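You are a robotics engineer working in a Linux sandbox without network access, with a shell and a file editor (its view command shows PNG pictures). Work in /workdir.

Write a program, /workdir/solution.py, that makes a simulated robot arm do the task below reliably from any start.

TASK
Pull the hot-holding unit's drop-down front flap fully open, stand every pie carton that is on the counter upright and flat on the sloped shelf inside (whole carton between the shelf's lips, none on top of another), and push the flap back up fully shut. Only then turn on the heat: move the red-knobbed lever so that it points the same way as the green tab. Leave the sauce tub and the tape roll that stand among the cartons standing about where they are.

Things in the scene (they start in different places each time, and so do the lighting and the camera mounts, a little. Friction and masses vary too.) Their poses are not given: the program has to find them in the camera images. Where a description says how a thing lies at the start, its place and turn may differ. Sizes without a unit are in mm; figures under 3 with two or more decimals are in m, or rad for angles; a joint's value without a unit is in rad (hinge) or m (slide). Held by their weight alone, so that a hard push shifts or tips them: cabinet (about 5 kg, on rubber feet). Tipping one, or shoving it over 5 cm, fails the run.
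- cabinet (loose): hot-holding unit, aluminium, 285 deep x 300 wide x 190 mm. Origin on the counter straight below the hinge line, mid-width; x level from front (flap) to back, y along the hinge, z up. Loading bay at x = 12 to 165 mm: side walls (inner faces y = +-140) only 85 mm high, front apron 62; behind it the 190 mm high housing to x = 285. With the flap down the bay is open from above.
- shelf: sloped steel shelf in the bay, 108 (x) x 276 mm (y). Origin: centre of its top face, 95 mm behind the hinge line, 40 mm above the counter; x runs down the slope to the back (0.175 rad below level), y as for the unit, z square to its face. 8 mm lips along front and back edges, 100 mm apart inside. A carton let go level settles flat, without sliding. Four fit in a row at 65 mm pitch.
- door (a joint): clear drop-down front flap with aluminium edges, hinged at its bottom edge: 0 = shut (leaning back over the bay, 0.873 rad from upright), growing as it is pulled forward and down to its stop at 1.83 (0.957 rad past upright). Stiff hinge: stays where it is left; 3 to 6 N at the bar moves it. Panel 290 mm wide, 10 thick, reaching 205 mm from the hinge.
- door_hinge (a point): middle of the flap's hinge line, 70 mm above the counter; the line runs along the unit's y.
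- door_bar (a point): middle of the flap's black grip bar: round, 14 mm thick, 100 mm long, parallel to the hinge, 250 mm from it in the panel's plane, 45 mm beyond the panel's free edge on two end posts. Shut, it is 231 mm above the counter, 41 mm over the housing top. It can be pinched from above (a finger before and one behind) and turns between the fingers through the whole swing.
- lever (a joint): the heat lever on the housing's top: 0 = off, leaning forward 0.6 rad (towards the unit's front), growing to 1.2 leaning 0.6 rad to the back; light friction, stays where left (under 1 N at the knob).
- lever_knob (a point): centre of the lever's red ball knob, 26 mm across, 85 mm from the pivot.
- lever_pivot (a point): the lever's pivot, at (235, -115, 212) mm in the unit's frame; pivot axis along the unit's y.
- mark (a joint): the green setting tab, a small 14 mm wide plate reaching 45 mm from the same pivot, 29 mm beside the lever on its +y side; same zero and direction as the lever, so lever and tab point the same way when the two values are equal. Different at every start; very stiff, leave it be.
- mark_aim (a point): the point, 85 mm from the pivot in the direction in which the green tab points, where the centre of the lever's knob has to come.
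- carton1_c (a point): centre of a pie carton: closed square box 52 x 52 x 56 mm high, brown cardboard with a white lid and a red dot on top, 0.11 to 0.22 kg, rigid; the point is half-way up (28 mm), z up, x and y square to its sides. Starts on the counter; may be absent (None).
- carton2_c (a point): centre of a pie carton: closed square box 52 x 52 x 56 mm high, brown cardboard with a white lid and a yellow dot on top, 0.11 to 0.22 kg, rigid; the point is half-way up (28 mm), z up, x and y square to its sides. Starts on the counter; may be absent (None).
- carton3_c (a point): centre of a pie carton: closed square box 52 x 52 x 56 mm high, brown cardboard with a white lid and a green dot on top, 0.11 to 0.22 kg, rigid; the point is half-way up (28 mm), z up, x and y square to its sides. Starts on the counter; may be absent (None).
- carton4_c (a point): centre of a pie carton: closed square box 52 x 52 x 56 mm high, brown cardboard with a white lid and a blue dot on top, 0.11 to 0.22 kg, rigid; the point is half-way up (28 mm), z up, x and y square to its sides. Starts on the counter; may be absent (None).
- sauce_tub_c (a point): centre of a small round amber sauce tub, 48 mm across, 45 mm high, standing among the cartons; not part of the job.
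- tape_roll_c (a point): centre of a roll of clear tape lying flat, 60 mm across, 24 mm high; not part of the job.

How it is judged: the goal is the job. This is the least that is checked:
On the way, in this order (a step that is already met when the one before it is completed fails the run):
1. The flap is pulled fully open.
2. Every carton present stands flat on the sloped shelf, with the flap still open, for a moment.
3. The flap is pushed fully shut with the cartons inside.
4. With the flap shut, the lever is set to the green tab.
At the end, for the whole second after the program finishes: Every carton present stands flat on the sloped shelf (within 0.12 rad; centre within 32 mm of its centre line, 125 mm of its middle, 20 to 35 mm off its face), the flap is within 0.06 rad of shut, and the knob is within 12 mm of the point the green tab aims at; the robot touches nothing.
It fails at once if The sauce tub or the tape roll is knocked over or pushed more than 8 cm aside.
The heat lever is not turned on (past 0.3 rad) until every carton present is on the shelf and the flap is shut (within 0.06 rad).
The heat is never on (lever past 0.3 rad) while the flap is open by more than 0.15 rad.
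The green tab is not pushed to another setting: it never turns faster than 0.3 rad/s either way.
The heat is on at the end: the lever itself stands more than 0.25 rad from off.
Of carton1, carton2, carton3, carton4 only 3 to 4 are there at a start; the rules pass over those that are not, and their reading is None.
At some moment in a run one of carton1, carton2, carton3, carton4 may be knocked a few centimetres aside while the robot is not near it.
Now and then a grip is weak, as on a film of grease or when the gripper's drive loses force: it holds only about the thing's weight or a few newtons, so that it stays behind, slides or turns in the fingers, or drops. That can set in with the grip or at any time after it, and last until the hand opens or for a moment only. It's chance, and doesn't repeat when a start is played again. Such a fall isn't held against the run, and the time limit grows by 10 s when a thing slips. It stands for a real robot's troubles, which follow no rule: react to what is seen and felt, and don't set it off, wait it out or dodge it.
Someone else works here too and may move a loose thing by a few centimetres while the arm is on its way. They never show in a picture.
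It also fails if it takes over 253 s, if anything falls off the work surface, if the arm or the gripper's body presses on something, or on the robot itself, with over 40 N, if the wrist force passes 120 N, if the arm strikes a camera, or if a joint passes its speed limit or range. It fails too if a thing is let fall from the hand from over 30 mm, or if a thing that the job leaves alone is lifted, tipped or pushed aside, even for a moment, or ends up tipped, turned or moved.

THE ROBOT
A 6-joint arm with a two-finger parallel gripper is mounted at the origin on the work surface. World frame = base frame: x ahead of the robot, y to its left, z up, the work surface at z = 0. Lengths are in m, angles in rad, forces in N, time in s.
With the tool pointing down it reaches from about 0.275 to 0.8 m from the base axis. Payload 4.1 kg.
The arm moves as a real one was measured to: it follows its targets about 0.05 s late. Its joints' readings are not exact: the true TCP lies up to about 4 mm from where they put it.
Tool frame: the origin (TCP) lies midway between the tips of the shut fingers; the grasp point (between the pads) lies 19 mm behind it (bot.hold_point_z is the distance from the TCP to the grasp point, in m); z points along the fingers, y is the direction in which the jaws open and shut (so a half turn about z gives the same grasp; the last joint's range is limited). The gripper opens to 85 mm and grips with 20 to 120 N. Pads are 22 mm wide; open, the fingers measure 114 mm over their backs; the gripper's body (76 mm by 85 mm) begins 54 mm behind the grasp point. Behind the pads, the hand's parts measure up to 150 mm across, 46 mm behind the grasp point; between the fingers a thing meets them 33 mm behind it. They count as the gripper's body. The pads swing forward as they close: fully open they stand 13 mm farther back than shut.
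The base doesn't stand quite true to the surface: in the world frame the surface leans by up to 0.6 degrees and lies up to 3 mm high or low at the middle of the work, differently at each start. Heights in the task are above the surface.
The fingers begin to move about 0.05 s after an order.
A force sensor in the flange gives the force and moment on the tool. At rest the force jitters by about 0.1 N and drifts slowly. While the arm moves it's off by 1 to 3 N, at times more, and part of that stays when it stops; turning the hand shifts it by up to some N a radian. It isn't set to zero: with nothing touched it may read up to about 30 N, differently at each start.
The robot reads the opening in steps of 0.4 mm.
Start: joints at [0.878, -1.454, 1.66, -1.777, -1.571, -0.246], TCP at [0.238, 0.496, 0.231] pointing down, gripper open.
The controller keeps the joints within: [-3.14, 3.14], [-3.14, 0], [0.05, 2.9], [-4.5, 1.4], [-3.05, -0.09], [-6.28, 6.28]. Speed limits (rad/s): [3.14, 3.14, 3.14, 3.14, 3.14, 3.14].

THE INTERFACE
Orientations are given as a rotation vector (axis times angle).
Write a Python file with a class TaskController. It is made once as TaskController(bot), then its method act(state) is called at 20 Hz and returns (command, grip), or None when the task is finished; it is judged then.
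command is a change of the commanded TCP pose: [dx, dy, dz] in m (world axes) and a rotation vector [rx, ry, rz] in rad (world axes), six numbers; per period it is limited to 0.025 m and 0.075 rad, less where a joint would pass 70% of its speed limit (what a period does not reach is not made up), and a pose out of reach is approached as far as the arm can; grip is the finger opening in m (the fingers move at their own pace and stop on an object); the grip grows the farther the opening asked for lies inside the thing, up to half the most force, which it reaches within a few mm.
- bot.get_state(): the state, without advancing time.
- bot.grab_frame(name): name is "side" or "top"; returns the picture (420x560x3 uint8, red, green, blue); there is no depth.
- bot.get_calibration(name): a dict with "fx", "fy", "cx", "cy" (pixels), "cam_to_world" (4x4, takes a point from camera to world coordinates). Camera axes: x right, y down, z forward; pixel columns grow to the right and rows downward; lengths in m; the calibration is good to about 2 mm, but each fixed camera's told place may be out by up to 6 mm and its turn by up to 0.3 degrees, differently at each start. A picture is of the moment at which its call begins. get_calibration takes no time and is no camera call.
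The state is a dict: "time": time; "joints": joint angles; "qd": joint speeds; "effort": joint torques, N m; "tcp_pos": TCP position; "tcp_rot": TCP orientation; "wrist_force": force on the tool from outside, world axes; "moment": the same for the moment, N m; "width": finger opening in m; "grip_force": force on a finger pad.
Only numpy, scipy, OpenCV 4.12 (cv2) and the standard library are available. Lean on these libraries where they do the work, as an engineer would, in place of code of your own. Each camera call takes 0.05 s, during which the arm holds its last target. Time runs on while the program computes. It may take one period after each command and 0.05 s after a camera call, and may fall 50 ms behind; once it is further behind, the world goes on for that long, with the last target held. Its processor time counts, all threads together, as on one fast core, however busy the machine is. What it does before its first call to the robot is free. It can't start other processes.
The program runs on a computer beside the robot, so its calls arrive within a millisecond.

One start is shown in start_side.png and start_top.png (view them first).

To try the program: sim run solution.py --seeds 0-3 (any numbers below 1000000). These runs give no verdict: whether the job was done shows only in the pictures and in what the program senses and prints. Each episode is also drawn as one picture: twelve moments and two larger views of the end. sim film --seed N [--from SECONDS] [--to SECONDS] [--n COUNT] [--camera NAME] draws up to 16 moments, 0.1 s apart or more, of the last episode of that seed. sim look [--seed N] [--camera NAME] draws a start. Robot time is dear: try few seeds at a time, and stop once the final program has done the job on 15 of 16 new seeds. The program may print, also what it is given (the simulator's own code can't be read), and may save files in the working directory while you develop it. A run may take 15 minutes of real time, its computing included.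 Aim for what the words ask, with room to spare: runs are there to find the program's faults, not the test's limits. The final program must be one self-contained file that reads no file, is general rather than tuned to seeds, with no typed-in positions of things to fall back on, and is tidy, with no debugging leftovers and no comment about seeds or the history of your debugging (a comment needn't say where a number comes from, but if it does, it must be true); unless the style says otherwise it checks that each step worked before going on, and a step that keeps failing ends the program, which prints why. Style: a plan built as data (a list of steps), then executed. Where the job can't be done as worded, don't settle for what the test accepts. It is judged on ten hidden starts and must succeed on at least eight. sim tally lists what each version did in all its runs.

View /workdir/start_side.png

View /workdir/start_top.png

```bash
cd /workdir; ls -la; sim --help; sim run --help; sim film --help; sim look --help; nproc; python3 -c "import cv2,scipy,numpy;print(cv2.__version__,scipy.__version__,numpy.__version__)"; pip list 2>/dev/null
```

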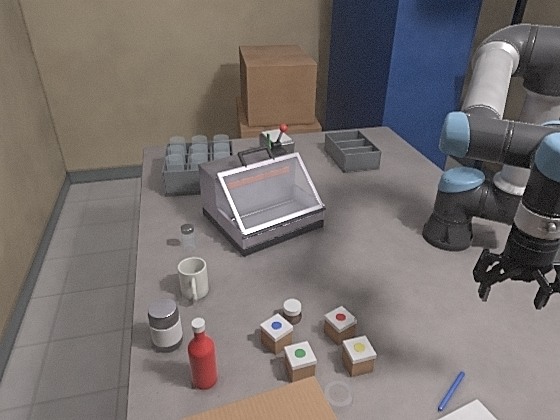

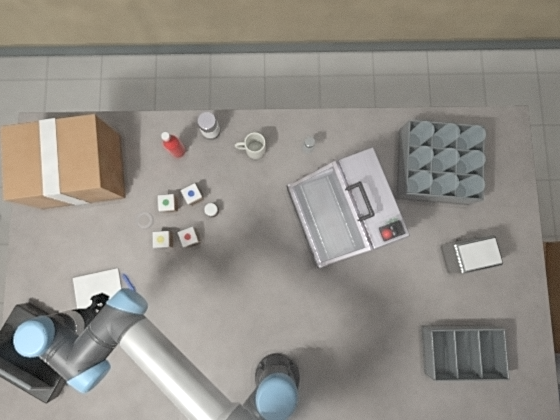

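```text
total 672
drwxr-xr-x  3 agent agent   4096 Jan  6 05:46 .
drwxr-xr-x 23 root  root    4096 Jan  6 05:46 ..
drwxr-xr-x  2 agent agent   4096 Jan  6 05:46 pics
-rw-r--r--  1 agent agent 356447 Jan  1  1970 start_side.png
-rw-r--r--  1 agent agent 311383 Jan  1  1970 start_top.png
usage: sim [-h] {run,look,film,tally} ...

positional arguments:
  {run,look,film,tally}

options:
  -h, --help            show this help message and exit
usage: sim run [-h] [--seeds SEEDS] [--film] program

positional arguments:
  program

options:
  -h, --help     show this help message and exit
  --seeds SEEDS
  --film
usage: sim film [-h] [--seed SEED] [--from START] [--to STOP] [--n N]
                [--camera CAMERA]

options:
  -h, --help       show this help message and exit
  --seed SEED
  --from START
  --to STOP
  --n N
  --camera CAMERA
usage: sim look [-h] [--seed SEED] [--camera CAMERA]

options:
  -h, --help       show this help message and exit
  --seed SEED
  --camera CAMERA
4
4.12.0 1.16.1 2.3.5
```

```bash
cd /workdir; mkdir -p data; cat > probe.py <<'E'
import numpy as np, cv2, pickle, os, time
class TaskController:
    def __init__(s,bot):
        s.bot=bot
    def act(s,st):
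        b=s.bot
        d={'st':st}
        for n in('side','top'):
            d[n]=[b.grab_frame(n) for _ in range(4)]; d[n+'_cal']=b.get_calibration(n)
        k=len(os.listdir('data'))
        pickle.dump(d,open(f'data/s{k}.pkl','wb'))
        if k==0: print(st,d['side_cal'],d['top_cal'],b.hold_point_z,[a for a in dir(b) if a[0]!='_'])
        return None
E
time sim run probe.py --seeds 0-3; ls data pics; sim look --seed 1; sim tally
```

```text
seed 0: ran (1.7 s)
  peaks (forces smoothed over 0.04 s; joint_speed as a share of its limit): {'wrist_N': 0.02, 'joint_speed': 0.0}
  printed:
    {'time': 0.0, 'joints': array([ 0.877896, -1.4535  ,  1.660008, -1.777296, -1.5708  , -0.24612 ]), 'qd': array([ 0.00012021, -0.00037717, -0.00077452,  0.0002704 , -0.001146  ,
            0.00015368]), 'effort': array([-3.70155967e-02, -2.83029218e+01, -2.26348380e+01, -2.50538083e+00,
           -4.50583386e-03,  2.02864069e-03]), 'tcp_pos': array([0.23762583, 0.49599515, 0.23130186]), 'tcp_rot': array([ 2.65836903e+00,  1.67410880e+00, -1.06400388e-05]), 'wrist_force': array([  4.22864224,   7.69654038, -12.86421662]), 'moment': array([ 0.18100194, -0.23935864, -0.08296823]), 'grip_force': 0.0, 'width': 0.08546999999999999} {'fx': 432.32839513926496, 'fy': 432.32839513926496, 'cx': 284.2751499951382, 'cy': 207.1905055262216, 'cam_to_world': array([[-0.97169074,  0.1085883 , -0.20982301,  0.7875965 ],
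           [ 0.2354399 ,  0.51884044, -0.82181059,  0.95215766],
           [ 0.01962565, -0.84794645, -0.52971847,  0.79126883],
           [ 0.        ,  0.        ,  0.        ,  1.        ]])} {'fx': 376.03939214364317, 'fy': 376.03939214364317, 'cx': 272.28884426792956, 'cy': 211.76973288596048, 'cam_to_world': array([[-0.00733213, -0.99208013,  0.12539238,  0.40262578],
           [-0.9999666 ,  0.00772714,  0.00266408,  0.00838709],
           [-0.0036119 , -0.12536866, -0.99210365,  1.31952956],
           [ 0.        ,  0.        ,  0.        ,  1.        ]])} 0.0187 ['PlanningError', 'get_calibration', 'get_state', 'grab_frame', 'hold_point_z']
seed 1: ran (1.7 s)
  peaks (forces smoothed over 0.04 s; joint_speed as a share of its limit): {'wrist_N': 0.02, 'joint_speed': 0.0}
seed 2: ran (1.7 s)
  peaks (forces smoothed over 0.04 s; joint_speed as a share of its limit): {'wrist_N': 0.02, 'joint_speed': 0.0}
seed 3: ran (1.7 s)
  peaks (forces smoothed over 0.04 s; joint_speed as a share of its limit): {'wrist_N': 0.02, 'joint_speed': 0.0}
4 run
data:
s0.pkl
s1.pkl
s2.pkl
s3.pkl

pics:
picture: /workdir/pics/look_1.png
version 1, probe.py: 4 runs, on seeds 0-3; peak wrist force 0 N, highest fall 0 mm, largest shift of a thing to be left alone 0 mm
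The program as it stands hasn't run.

real	0m9.632s
user	0m0.028s
sys	0m0.008s
```

```bash
cd /workdir; sim run probe.py --seeds 4-23 | tail -2; ls pics; cat > mont.py <<'E'
import pickle,cv2,numpy as np
D=[pickle.load(open(f'data/s{k}.pkl','rb')) for k in range(24)]
for n in('top','side'):
  for j in range(2):
    ims=[d[n][0][:,:,::-1] for d in D[j*12:j*12+12]]
    cv2.imwrite(f'pics/m_{n}{j}.png',np.vstack([np.hstack(ims[i*3:i*3+3]) for i in range(4)]))
for d in D: print(np.round(d['top_cal']['cam_to_world'][:3,3],3),np.round(d['side_cal']['cam_to_world'][:3,3],3),round(d['top_cal']['fx']),round(d['side_cal']['fx']),np.round(d['st']['tcp_pos'],3),np.std(d['top'][0].astype(float)-d['top'][1])/1.41)
E
python3 mont.py
```

View /workdir/pics/m_top0.png

View /workdir/pics/m_side0.png

View /workdir/pics/look_1.png

```text
  peaks (forces smoothed over 0.04 s; joint_speed as a share of its limit): {'wrist_N': 0.02, 'joint_speed': 0.0}
20 run
look_1.png
[0.403 0.008 1.32 ] [0.788 0.952 0.791] 376 432 [0.238 0.496 0.231] 2.0330813231645393
[0.396 0.023 1.34 ] [0.759 0.978 0.787] 376 432 [0.238 0.496 0.231] 2.1669739703742406
[0.394 0.034 1.343] [0.782 0.969 0.826] 376 432 [0.238 0.496 0.231] 2.333264537467535
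[0.396 0.027 1.339] [0.794 0.971 0.795] 376 432 [0.238 0.496 0.231] 2.0686398791372453
[0.375 0.006 1.323] [0.765 0.946 0.814] 376 432 [0.238 0.496 0.231] 2.117167702211307
[0.394 0.016 1.345] [0.807 0.945 0.812] 376 432 [0.238 0.496 0.231] 2.1014005469497525
[0.395 0.027 1.328] [0.77  0.961 0.81 ] 376 432 [0.238 0.496 0.231] 2.2379206727867524
[0.432 0.01  1.335] [0.793 0.956 0.799] 376 432 [0.238 0.496 0.231] 2.281954675628102
[0.421 0.036 1.334] [0.805 0.959 0.82 ] 376 432 [0.238 0.496 0.231] 2.5198533961738456
[0.404 0.03  1.343] [0.806 0.976 0.8  ] 376 432 [0.238 0.496 0.231] 2.031784045379773
[0.431 0.011 1.35 ] [0.81  0.972 0.826] 376 432 [0.238 0.496 0.231] 2.2390399999677997
[0.387 0.023 1.345] [0.791 0.957 0.821] 376 432 [0.238 0.496 0.231] 2.223359845149728
[0.396 0.039 1.331] [0.765 0.979 0.814] 376 432 [0.238 0.496 0.231] 2.1501105150290676
[0.427 0.02  1.345] [0.779 0.961 0.815] 376 432 [0.238 0.496 0.231] 2.2722038224489074
[0.41  0.031 1.335] [0.775 0.956 0.799] 376 432 [0.238 0.496 0.231] 2.446907934155985
[0.39  0.02  1.341] [0.781 0.962 0.819] 376 432 [0.238 0.496 0.231] 2.1249438693360627
[0.398 0.009 1.343] [0.806 0.949 0.788] 376 432 [0.238 0.496 0.231] 2.113121707761128
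[0.42  0.028 1.329] [0.781 0.942 0.796] 376 432 [0.238 0.496 0.231] 1.9970575149958474
[0.394 0.007 1.342] [0.769 0.965 0.823] 376 432 [0.238 0.496 0.231] 2.1464393427840096
[0.411 0.012 1.336] [0.781 0.952 0.814] 376 432 [0.238 0.496 0.231] 2.247903340118298
[0.409 0.051 1.344] [0.771 0.952 0.791] 376 432 [0.238 0.496 0.231] 2.2063200603476214
[0.395 0.018 1.315] [0.788 0.96  0.8  ] 376 432 [0.238 0.496 0.231] 2.0833609856346533
[0.429 0.048 1.33 ] [0.787 0.974 0.796] 376 432 [0.238 0.496 0.231] 2.391999743025611
[0.403 0.037 1.353] [0.769 0.957 0.812] 376 432 [0.238 0.496 0.231] 2.2059716854050055
```

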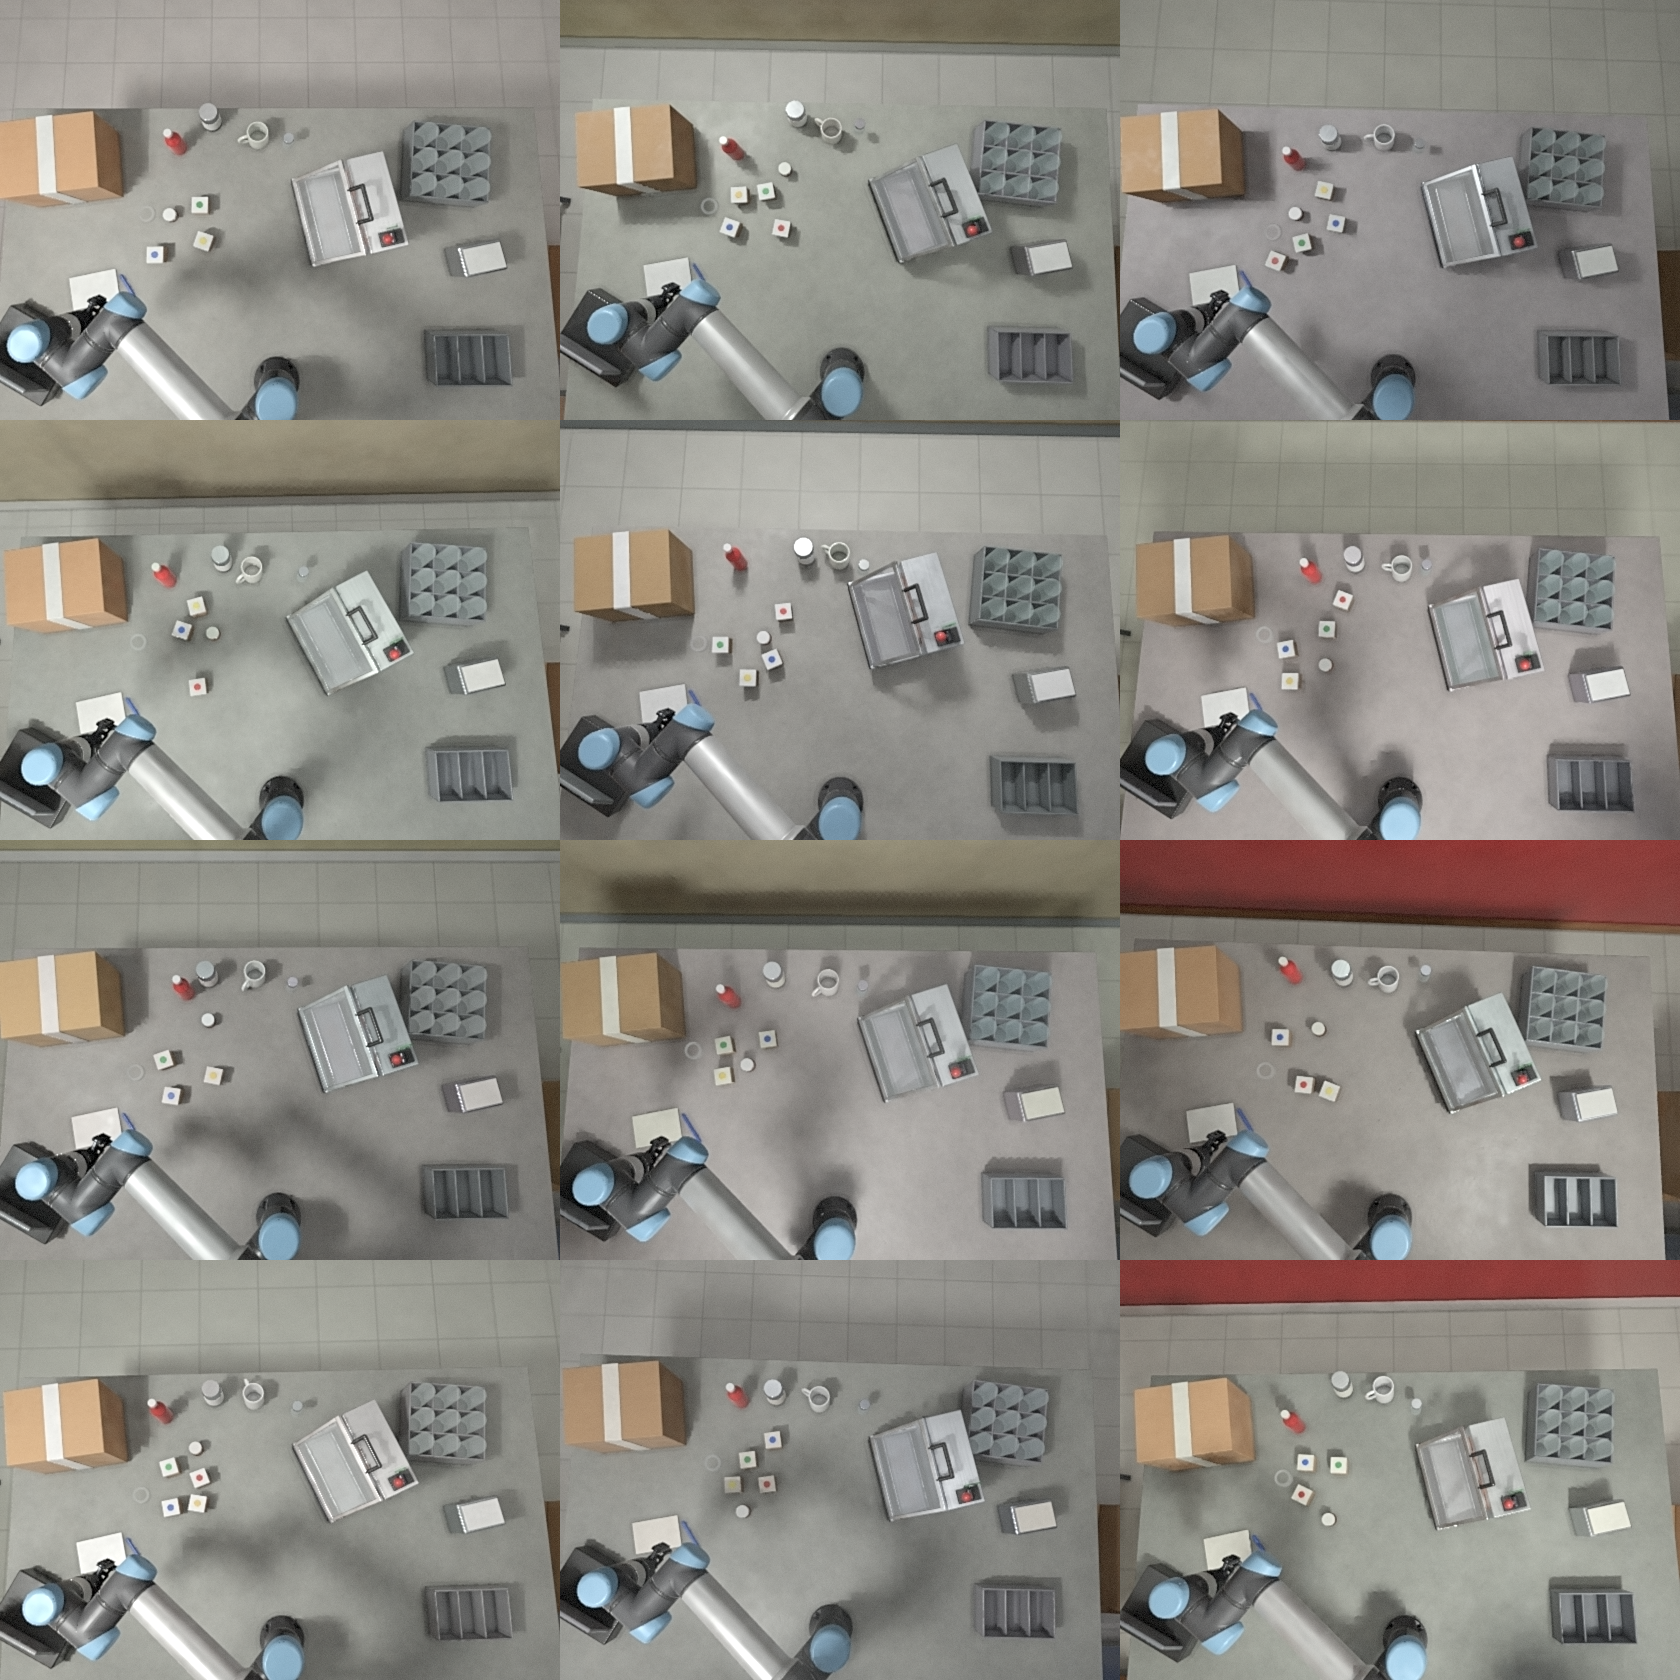

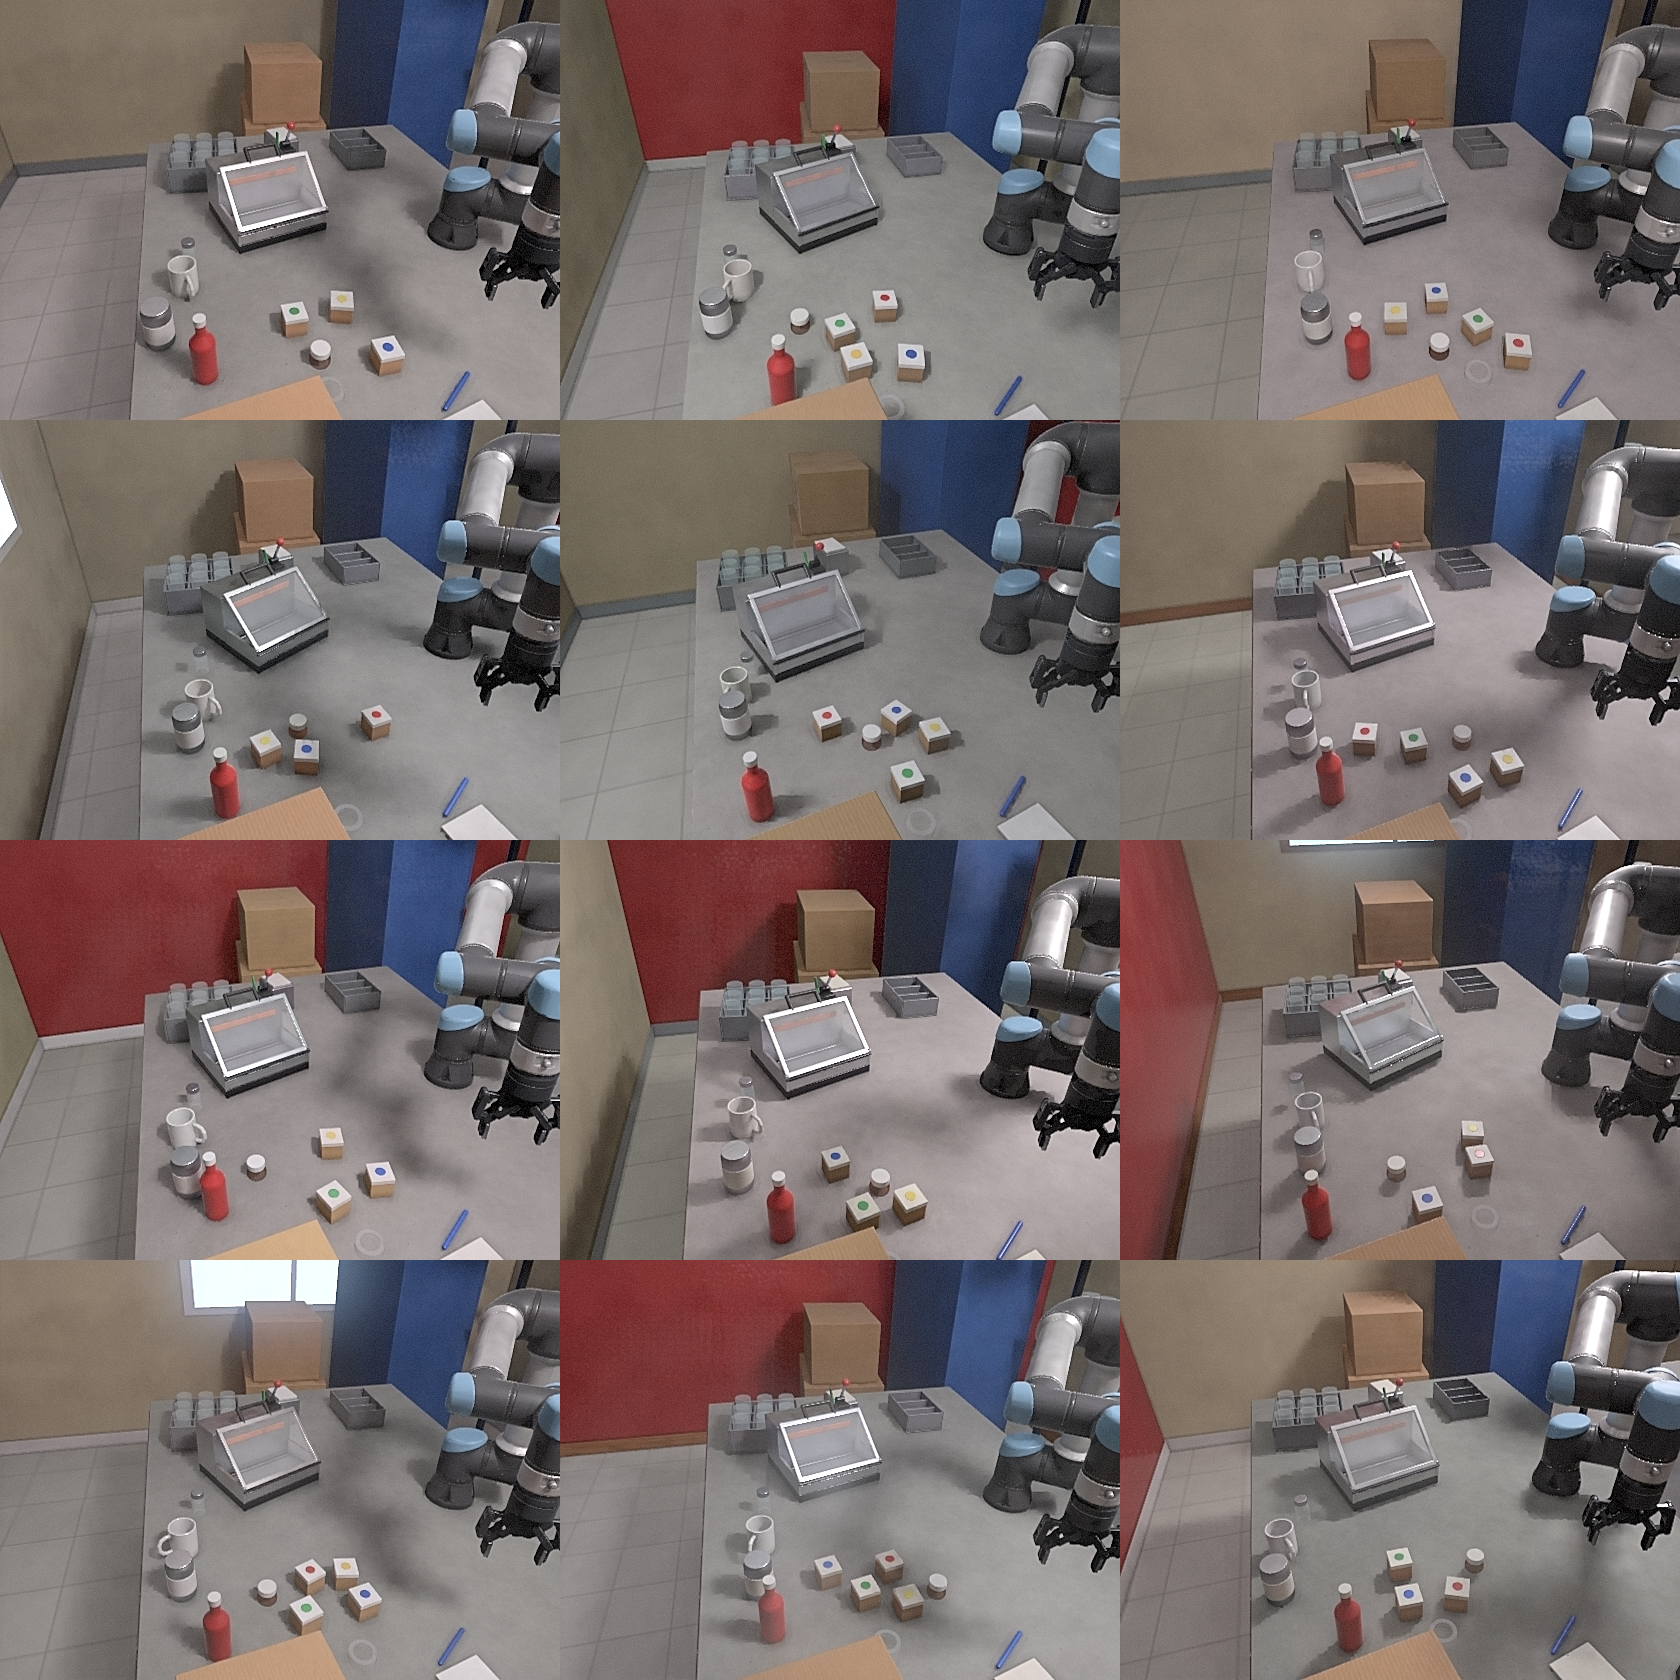

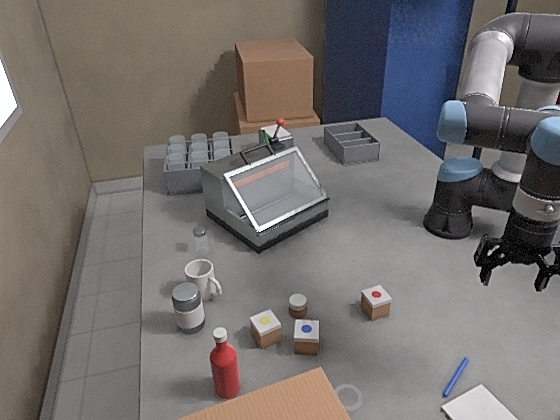

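```bash
cd /workdir; cat > zoom.py <<'E'
import pickle,cv2,numpy as np
D=[pickle.load(open(f'data/s{k}.pkl','rb')) for k in range(24)]
def av(d,n): return np.mean(d[n],0).astype(np.uint8)[:,:,::-1]
rows=[]
for k in (0,3,8):
    d=D[k]
    a=cv2.resize(av(d,'top')[135:285,275:425],None,fx=5,fy=5,interpolation=cv2.INTER_CUBIC)
    b=cv2.resize(av(d,'side')[112:262,190:340],None,fx=5,fy=5,interpolation=cv2.INTER_CUBIC)
    rows.append(np.hstack([a,b]))
cv2.imwrite('pics/z.png',np.vstack(rows[:2]))
def knob(d,n,box):
    im=av(d,n).astype(float); r=im[:,:,2]-np.maximum(im[:,:,0],im[:,:,1])
    r=cv2.GaussianBlur(r,(0,0),2)-cv2.GaussianBlur(r,(0,0),6)
    x0,x1,y0,y1=box; y,x=np.unravel_index(np.argmax(r[y0:y1,x0:x1]),(y1-y0,x1-x0)); return x+x0,y+y0
T=[]
for d in D:
    x,y=knob(d,'top',(340,460,190,280)); a=av(d,'top')[y-22:y+14,x-14:x+22]
    x,y=knob(d,'side',(230,320,105,150)); b=av(d,'side')[y-6:y+30,x-26:x+10]
    T.append(np.hstack([cv2.resize(i,None,fx=7,fy=7,interpolation=cv2.INTER_CUBIC) for i in(a,b)]))
cv2.imwrite('pics/z2.png',np.vstack([np.hstack(T[i*4:i*4+4]) for i in range(6)]))
E
python3 zoom.py
```

View /workdir/pics/z.png

View /workdir/pics/z2.png

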